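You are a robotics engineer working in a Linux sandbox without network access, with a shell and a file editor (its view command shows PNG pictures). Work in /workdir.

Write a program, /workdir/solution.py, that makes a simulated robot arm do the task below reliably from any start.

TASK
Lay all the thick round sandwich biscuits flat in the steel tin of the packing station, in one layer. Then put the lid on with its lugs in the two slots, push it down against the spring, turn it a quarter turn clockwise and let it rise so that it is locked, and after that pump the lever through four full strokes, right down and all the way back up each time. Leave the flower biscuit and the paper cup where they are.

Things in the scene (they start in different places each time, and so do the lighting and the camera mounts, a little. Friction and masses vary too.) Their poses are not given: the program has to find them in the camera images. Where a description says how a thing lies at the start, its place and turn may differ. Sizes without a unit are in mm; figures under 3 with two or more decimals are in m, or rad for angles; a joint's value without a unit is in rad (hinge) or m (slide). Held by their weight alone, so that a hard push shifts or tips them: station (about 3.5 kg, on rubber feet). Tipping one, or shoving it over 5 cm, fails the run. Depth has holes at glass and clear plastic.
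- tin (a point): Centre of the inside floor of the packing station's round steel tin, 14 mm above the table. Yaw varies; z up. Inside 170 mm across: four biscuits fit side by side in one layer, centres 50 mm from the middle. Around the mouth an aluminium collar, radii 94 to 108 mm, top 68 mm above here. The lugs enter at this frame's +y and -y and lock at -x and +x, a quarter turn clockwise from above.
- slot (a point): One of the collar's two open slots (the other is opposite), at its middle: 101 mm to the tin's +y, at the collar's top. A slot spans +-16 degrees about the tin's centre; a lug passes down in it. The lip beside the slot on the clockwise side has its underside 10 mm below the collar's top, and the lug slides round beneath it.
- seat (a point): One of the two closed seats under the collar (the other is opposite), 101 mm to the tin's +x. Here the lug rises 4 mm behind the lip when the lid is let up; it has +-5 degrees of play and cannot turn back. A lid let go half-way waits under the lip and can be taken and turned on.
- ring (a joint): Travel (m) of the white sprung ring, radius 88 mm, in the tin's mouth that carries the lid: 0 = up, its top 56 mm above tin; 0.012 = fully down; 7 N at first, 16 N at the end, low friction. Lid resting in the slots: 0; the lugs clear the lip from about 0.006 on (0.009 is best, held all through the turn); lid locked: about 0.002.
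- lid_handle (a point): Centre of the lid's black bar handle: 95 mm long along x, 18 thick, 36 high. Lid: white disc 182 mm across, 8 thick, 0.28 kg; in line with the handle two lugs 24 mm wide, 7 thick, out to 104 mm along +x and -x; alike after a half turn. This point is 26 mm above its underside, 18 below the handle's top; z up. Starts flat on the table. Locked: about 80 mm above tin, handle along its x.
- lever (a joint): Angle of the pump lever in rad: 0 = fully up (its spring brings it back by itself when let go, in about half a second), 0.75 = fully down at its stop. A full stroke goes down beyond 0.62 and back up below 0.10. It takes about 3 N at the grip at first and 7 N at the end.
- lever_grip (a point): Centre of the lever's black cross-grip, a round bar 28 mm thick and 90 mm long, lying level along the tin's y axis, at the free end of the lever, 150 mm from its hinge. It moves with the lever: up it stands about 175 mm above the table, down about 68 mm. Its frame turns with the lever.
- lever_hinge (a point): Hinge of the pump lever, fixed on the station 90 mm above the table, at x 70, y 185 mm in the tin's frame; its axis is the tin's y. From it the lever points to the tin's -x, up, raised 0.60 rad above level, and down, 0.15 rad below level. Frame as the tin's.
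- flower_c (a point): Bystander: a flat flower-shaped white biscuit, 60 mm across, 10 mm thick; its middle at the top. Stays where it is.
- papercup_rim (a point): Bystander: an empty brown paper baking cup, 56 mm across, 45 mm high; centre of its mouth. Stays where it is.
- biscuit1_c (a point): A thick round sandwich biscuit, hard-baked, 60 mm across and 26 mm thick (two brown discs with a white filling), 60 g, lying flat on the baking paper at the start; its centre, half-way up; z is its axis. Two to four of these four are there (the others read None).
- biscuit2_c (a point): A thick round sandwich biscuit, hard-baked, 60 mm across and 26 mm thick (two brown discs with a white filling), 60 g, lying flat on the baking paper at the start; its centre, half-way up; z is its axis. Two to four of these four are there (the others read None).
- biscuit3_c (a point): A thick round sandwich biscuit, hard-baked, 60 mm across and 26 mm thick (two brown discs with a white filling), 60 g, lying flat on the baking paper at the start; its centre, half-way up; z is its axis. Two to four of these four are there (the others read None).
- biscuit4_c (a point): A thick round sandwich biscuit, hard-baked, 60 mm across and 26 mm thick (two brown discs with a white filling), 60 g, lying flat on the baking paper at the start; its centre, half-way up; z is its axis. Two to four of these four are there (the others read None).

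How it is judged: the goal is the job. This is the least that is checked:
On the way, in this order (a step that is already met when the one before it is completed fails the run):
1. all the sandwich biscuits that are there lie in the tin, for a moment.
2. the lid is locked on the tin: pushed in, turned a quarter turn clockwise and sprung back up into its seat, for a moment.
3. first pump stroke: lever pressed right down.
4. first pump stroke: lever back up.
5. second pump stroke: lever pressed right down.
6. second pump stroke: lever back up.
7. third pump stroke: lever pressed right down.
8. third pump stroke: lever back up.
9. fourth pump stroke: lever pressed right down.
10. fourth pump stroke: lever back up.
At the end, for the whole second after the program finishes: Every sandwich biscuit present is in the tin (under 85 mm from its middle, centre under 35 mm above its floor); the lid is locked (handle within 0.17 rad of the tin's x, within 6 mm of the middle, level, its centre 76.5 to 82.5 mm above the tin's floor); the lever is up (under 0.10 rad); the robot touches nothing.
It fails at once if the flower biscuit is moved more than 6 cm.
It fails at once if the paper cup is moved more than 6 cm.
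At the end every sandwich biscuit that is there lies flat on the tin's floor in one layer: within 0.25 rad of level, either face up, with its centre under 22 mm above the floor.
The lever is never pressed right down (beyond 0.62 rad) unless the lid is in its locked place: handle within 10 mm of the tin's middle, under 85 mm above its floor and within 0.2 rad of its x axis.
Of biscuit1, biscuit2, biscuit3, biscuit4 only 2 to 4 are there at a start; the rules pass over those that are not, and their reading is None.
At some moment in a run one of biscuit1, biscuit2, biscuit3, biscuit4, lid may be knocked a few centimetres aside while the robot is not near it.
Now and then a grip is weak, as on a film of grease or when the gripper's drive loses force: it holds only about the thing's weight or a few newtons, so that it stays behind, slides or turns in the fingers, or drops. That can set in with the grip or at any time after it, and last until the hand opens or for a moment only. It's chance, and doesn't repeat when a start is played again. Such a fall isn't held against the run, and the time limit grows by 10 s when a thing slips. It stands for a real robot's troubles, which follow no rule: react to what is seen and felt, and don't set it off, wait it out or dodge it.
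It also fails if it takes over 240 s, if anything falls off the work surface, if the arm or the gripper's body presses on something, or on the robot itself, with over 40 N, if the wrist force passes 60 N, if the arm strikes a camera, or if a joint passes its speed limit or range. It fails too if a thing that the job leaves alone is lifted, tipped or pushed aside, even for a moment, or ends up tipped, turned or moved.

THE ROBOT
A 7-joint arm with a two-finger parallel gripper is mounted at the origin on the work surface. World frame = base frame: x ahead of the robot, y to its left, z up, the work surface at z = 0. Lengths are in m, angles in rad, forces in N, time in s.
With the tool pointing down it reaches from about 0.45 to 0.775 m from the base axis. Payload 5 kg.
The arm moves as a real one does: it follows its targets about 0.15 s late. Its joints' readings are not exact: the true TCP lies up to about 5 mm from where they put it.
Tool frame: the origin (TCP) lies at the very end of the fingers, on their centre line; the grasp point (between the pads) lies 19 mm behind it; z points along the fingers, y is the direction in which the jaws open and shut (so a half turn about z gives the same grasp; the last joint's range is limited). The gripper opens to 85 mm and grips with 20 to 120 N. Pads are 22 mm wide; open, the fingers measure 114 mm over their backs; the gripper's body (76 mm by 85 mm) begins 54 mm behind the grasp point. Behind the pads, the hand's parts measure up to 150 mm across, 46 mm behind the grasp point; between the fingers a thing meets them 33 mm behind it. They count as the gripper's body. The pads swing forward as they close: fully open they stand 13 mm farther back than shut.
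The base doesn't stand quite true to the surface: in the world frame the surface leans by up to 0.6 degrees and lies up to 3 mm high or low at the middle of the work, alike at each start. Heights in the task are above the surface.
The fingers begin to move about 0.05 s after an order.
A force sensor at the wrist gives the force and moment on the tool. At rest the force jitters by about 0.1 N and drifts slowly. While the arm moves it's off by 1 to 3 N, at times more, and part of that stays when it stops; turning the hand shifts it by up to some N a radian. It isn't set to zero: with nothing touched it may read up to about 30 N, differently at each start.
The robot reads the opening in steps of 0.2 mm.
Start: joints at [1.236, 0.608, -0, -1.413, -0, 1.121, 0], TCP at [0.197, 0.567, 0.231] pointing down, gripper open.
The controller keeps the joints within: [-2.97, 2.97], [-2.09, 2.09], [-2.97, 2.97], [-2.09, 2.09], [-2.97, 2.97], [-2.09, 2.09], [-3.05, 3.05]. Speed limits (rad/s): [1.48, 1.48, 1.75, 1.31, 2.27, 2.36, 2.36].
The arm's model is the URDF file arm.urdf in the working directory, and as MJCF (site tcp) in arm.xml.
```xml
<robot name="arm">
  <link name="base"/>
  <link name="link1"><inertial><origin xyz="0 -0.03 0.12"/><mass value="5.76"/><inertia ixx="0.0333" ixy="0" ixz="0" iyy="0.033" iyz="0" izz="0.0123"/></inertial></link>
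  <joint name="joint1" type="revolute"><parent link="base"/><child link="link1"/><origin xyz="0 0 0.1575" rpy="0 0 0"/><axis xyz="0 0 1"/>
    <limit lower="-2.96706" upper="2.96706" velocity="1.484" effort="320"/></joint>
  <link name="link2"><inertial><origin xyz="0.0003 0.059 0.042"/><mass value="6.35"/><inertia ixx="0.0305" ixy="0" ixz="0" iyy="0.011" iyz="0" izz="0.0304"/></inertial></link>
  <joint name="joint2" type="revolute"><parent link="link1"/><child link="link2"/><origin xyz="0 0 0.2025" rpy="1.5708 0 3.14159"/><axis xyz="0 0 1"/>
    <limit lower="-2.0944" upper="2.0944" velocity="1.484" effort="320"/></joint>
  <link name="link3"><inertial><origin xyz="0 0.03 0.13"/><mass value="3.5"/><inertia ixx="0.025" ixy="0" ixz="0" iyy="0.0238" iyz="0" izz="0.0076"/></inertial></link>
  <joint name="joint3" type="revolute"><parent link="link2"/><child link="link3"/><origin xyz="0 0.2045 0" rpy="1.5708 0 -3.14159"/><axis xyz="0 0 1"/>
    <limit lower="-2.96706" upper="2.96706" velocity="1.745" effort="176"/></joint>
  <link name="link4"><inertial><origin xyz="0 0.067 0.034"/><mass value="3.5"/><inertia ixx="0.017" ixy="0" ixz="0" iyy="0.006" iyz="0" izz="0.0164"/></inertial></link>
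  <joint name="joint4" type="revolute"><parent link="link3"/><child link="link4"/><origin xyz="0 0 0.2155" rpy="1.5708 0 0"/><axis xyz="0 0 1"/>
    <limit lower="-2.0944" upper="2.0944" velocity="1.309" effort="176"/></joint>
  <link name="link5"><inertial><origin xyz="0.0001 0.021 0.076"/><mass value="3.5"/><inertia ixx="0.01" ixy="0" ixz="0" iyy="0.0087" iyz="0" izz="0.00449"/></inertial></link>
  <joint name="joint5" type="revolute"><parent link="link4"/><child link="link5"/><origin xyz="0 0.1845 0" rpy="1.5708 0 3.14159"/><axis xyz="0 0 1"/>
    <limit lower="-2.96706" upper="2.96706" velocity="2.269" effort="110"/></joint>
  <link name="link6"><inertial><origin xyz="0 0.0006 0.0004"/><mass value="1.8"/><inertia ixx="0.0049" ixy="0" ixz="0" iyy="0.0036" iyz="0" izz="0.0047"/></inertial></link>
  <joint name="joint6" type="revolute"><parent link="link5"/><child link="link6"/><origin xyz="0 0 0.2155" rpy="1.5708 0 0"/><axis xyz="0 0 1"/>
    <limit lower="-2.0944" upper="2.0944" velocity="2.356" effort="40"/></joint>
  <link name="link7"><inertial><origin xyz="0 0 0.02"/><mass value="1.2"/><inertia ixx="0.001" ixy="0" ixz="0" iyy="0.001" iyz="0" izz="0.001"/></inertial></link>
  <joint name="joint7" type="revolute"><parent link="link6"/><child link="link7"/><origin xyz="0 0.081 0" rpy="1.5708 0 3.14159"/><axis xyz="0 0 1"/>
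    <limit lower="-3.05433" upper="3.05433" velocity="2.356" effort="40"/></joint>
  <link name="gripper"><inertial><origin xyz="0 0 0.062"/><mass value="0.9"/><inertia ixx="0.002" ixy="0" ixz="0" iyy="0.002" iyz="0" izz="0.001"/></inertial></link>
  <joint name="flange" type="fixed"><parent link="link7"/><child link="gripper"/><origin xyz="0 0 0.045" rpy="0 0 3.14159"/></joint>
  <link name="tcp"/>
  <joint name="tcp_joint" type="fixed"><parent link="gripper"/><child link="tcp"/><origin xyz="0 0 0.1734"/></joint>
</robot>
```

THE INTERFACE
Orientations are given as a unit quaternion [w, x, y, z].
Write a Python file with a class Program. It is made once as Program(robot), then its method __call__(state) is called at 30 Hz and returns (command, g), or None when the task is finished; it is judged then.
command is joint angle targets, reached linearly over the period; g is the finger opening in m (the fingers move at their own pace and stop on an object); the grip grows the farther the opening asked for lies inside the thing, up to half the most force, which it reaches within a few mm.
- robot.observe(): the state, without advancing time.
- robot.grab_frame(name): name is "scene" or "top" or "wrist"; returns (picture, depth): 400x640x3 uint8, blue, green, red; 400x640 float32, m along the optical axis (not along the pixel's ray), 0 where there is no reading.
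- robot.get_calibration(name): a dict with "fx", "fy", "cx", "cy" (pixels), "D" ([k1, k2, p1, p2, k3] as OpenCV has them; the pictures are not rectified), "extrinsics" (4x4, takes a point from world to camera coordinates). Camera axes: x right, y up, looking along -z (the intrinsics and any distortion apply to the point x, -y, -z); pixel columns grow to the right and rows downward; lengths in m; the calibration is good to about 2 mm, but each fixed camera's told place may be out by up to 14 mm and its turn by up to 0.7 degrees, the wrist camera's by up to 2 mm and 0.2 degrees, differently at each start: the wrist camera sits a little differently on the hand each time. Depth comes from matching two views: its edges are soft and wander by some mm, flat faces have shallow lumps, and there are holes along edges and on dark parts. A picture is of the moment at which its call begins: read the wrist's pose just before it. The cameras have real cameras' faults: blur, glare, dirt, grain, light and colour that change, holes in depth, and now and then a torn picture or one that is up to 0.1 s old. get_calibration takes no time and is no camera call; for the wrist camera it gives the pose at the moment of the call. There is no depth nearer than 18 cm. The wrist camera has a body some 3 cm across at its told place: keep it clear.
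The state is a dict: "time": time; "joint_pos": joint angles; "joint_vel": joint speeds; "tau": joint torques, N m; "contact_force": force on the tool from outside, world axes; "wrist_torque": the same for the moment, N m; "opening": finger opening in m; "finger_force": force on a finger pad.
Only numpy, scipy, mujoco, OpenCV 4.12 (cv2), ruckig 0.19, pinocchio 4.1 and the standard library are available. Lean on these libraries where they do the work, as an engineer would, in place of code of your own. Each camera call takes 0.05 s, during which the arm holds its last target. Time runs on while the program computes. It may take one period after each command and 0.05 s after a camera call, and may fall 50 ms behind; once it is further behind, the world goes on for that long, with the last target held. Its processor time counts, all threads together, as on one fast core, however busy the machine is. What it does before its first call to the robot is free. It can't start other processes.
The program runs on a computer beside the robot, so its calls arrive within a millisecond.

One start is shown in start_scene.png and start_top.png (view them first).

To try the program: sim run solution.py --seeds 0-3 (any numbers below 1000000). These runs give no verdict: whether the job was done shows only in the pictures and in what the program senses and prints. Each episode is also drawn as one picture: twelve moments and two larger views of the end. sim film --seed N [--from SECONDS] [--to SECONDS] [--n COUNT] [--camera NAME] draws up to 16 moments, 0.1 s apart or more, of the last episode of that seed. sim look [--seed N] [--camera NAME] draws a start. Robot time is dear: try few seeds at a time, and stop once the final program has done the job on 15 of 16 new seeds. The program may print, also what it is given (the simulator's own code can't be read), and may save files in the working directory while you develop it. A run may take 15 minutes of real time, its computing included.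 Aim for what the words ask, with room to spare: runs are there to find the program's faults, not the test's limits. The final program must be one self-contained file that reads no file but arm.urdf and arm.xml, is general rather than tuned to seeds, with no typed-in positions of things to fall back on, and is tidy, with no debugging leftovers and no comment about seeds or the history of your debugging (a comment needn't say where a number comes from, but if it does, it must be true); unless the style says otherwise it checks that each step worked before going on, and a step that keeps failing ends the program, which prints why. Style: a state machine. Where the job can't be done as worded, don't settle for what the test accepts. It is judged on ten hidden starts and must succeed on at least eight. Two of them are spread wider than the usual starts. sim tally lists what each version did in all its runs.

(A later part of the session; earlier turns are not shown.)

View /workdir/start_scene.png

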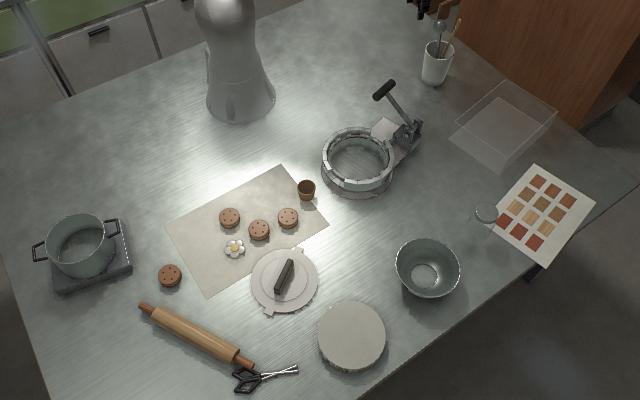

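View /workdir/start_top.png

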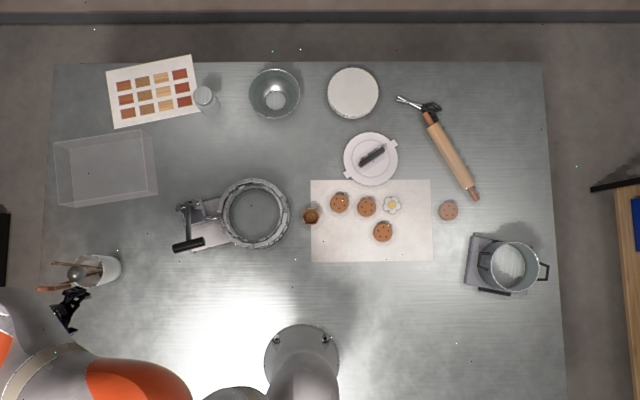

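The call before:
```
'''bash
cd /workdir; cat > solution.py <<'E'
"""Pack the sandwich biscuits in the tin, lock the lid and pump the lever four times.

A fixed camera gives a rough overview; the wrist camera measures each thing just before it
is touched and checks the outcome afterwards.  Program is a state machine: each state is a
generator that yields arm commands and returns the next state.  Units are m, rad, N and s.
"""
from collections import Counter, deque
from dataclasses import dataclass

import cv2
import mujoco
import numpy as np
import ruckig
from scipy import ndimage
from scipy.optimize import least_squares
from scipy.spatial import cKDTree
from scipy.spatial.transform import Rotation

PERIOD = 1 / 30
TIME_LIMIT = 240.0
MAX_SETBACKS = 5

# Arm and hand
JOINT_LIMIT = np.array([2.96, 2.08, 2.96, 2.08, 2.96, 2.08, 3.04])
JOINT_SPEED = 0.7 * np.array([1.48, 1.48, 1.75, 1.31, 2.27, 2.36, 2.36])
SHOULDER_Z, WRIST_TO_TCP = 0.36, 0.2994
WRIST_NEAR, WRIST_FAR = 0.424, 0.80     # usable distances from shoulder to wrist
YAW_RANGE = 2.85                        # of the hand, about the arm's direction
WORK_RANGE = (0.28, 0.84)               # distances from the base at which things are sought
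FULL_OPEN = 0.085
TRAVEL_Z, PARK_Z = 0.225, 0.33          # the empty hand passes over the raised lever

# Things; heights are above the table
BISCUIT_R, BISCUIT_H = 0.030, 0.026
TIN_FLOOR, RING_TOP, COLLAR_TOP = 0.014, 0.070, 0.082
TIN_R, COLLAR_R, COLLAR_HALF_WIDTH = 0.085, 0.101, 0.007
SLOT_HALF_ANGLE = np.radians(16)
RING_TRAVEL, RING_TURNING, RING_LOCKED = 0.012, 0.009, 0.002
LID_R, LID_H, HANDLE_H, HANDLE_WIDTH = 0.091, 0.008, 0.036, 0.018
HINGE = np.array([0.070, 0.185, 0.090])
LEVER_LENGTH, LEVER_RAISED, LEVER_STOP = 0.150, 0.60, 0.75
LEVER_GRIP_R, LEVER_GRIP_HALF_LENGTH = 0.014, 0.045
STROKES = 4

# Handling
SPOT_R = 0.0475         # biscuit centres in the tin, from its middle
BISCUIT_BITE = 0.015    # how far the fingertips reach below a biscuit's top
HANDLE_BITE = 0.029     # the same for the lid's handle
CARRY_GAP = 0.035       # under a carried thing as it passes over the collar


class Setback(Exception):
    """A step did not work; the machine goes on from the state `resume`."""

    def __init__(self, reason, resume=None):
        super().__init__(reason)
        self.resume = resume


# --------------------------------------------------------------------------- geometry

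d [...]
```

```text
top (array([0.5275, 0.1165, 0.0022]), np.float64(-0.28)) (array([ 0.695 , -0.0763,  0.0412]), np.float64(0.91)) [(0.55, -0.33), (0.56, -0.24), (0.47, -0.08), (0.47, -0.24), (0.4, -0.34)] 0.62 0.15
scene (array([0.5035, 0.1255, 0.0217]), np.float64(-0.28)) None [(0.55, -0.23), (0.45, -0.08), (0.54, -0.33), (0.45, -0.23), (0.38, -0.33)] 0.48 0.12
top (array([0.5335, 0.1435, 0.007 ]), np.float64(-0.28)) (array([ 0.7026, -0.0831,  0.0477]), np.float64(0.87)) [(0.36, -0.28), (0.56, -0.19), (0.47, -0.11)] 0.43 0.12
scene (array([0.5095, 0.1585, 0.007 ]), np.float64(-0.21)) (array([ 0.592 , -0.5218,  0.0365]), np.float64(-2.7)) [(0.46, -0.09), (0.34, -0.26), (0.36, -0.15), (0.54, -0.17), (0.68, -0.08)] 0.33 0.11
top (array([0.4915, 0.1615, 0.0026]), np.float64(0.03)) (array([ 0.6502, -0.2318,  0.0461]), np.float64(1.04)) [(0.53, -0.11), (0.41, -0.41), (0.64, -0.23), (0.5, -0.24)] 0.35 0.14
scene (array([ 0.4855,  0.1705, -0.0013]), np.float64(0.03)) (array([ 0.6525, -0.2204,  0.0405]), np.float64(1.07)) [(0.42, -0.39), (0.53, -0.1), (0.49, -0.22), (0.65, -0.22)] 0.44 0.16
top (array([ 0.5275,  0.2035, -0.0073]), np.float64(-0.21)) (array([ 0.6276, -0.1369,  0.0295]), np.float64(-2.38)) [(0.58, -0.36), (0.36, -0.32), (0.48, -0.29), (0.63, -0.14), (0.39, -0.23)] 0.42 0.15
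scene (array([0.5125, 0.2065, 0.0186]), np.float64(-0.24)) (array([ 0.6345, -0.1349,  0.0527]), np.float64(-2.39)) [(0.59, -0.35), (0.48, -0.29), (0.37, -0.33), (0.38, -0.23), (0.62, -0.14)] 0.43 0.17
top (array([ 0.5365,  0.1795, -0.0056]), np.float64(0.24)) (array([ 0.558 , -0.1243,  0.031 ]), np.float64(-2.47)) [(0.36, -0.21), (0.51, -0.39), (0.52, -0.27)] 0.47 0.18
scene (array([ 0.5395,  0.1705, -0.0031]), np.float64(0.31)) (array([ 0.5644, -0.1502,  0.0327]), np.float64(-2.52)) [(0.52, -0.41), (0.37, -0.23), (0.52, -0.27)] 0.57 0.2
top (array([0.4825, 0.1405, 0.0072]), np.float64(0.21)) (array([ 0.6403, -0.313 ,  0.0409]), np.float64(2.39)) [(0.49, -0.16), (0.46, -0.27), (0.53, -0.08), (0.35, -0.3), (0.65, -0.32), (0.49, -0.39), (0.61, -0.29)] 0.44 0.15
scene (array([ 0.4915,  0.1465, -0.0103]), np.float64(0.21)) (array([ 0.6576, -0.3135,  0.0305]), np.float64(2.39)) [(0.55, -0.08), (0.37, -0.3), (0.47, -0.27), (0.52, -0.16), (0.5, -0.38), (0.65, -0.29)] 0.36 0.22
top (array([ 0.5215,  0.1225, -0.0047]), np.float64(-0.17)) (array([ 0.6456, -0.182 ,  0.0332]), np.float64(1.43)) [(0.49, -0.26), (0.7, -0.05), (0.54, -0.39)] 0.4 0.2
scene (array([0.5095, 0.1225, 0.0033]), np.float64(-0.1)) None [(0.69, -0.05), (0.49, -0.27), (0.53, -0.39)] 0.5 0.16
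top (array([ 0.5155,  0.1135, -0.0002]), np.float64(-0.1)) (array([ 0.6629, -0.2296,  0.0408]), np.float64(2.37)) [(0.52, -0.44), (0.58, -0.07), (0.42, -0.34)] 0.58 0.17
scene (array([ 0.5125,  0.1315, -0.0021]), np.float64(-0.07)) (array([ 0.6664, -0.22  ,  0.0357]), np.float64(2.36)) [(0.58, -0.06), (0.52, -0.43), (0.41, -0.33)] 0.47 0.18
top (array([ 0.4735,  0.0445, -0.0026]), np.float64(-0.1)) (array([ 0.6747, -0.2166,  0.038 ]), np.float64(1.72)) [(0.37, -0.37), (0.52, -0.2), (0.5, -0.33), (0.48, -0.13)] 0.49 0.19
scene (array([0.4645, 0.0595, 0.0162]), np.float64(-0.14)) (array([ 0.6644, -0.2038,  0.0515]), np.float64(1.74)) [(0.37, -0.35), (0.52, -0.19), (0.49, -0.32), (0.47, -0.11)] 0.48 0.16
(0.5, 0.17, 0.33, 0)
   Station(origin=array([0.5123, 0.1192, 0.0038]), up=array([0., 0., 1.]), yaw=np.float64(-0.28726646259971744))
   None
   []
   0.0037530084948175224
   0.12206293400000057
   0.08954843899999965
(0.49, 0.13, 0.24, 0)
   None
   None
   [(array([ 0.4599, -0.0793,  0.0146]), np.float64(0.003))]
   0.011389735427264402
   0.12586028800000015
   0.05167301800000068
(0.49, 0.15, 0.24, 1.57)
   Station(origin=array([0.5139, 0.1172, 0.0039]), up=array([0., 0., 1.]), yaw=np.float64(-0.27679448708775145))
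   None
   []
   None
   0.11542513800000087
   0.08904137100000042
(0.51, 0.15, 0.24, -1.57)
   Station(origin=array([0.5143, 0.1201, 0.0041]), up=array([0., 0., 1.]), yaw=np.float64(-0.2698131700797742))
   None
   []
   None
   0.1353659389999997
   0.07249479999999942
(0.52, -0.2, 0.3, 0)
   None
   Lid(top=array([ 0.3828, -0.3348,  0.0388]), up=array([ 0.0063, -0.0103,  0.9999]), yaw=np.float64(0.9367283627358499))
   [(array([ 0.4586, -0.0794,  0.0166]), np.float64(0.016)), (array([ 0.4592, -0.2337,  0.0145]), np.float64(0.024)), (array([ 0.5486, -0.3238,  0.0121]), np.float64(0.007)), (array([ 0.5545, -0.2308,  0.0137]), np.float64(0.021))]
   None
   0.10631124100000022
   0.09748033600000028
(0.52, -0.23, 0.12, 0)
   None
   Lid(top=array([ 0.3941, -0.3261,  0.0448]), up=array([ 0.0134, -0.0079,  0.9999]), yaw=np.float64(-2.6499431172904715))
   [(array([ 0.5559, -0.2317,  0.014 ]), np.float64(0.017)), (array([ 0.5494, -0.3249,  0.0123]), np.float64(0.021)), (array([ 0.4607, -0.2353,  0.0144]), np.float64(0.016)), (array([ 0.4595, -0.0811,  0.0167]), np.float64(0.01))]
   None
   0.1396212049999992
   0.11482009800000093
(0.66, -0.08, 0.2, 0)
   None
   Lid(top=array([ 0.6819, -0.0722,  0.0459]), up=array([ 0.0083, -0.0156,  0.9998]), yaw=np.float64(0.8913203487753262))
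   [(array([ 0.4604, -0.0811,  0.0164]), np.float64(0.031))]
   None
   0.12296627499999957
   0.07645078600000055
(0.67, -0.08, 0.13, -1)
   None
   Lid(top=array([ 0.6835, -0.0711,  0.0459]), up=array([ 0.0042, -0.0106,  0.9999]), yaw=np.float64(0.8829344093436151))
   [(array([ 0.5593, -0.2303,  0.0134]), np.float64(0.009))]
   None
   0.12707029400000103
   0.05854262099999907
(0.67, -0.08, 0.13, 1.5)
   None
   Lid(top=array([ 0.6834, -0.0737,  0.0459]), up=array([ 0.0129, -0.0155,  0.9998]), yaw=np.float64(0.8839399846348834))
   [(array([ 0.462 , -0.083 ,  0.0169]), np.float64(0.021))]
   None
   0.13344225600000037
   0.06669952700000081
```

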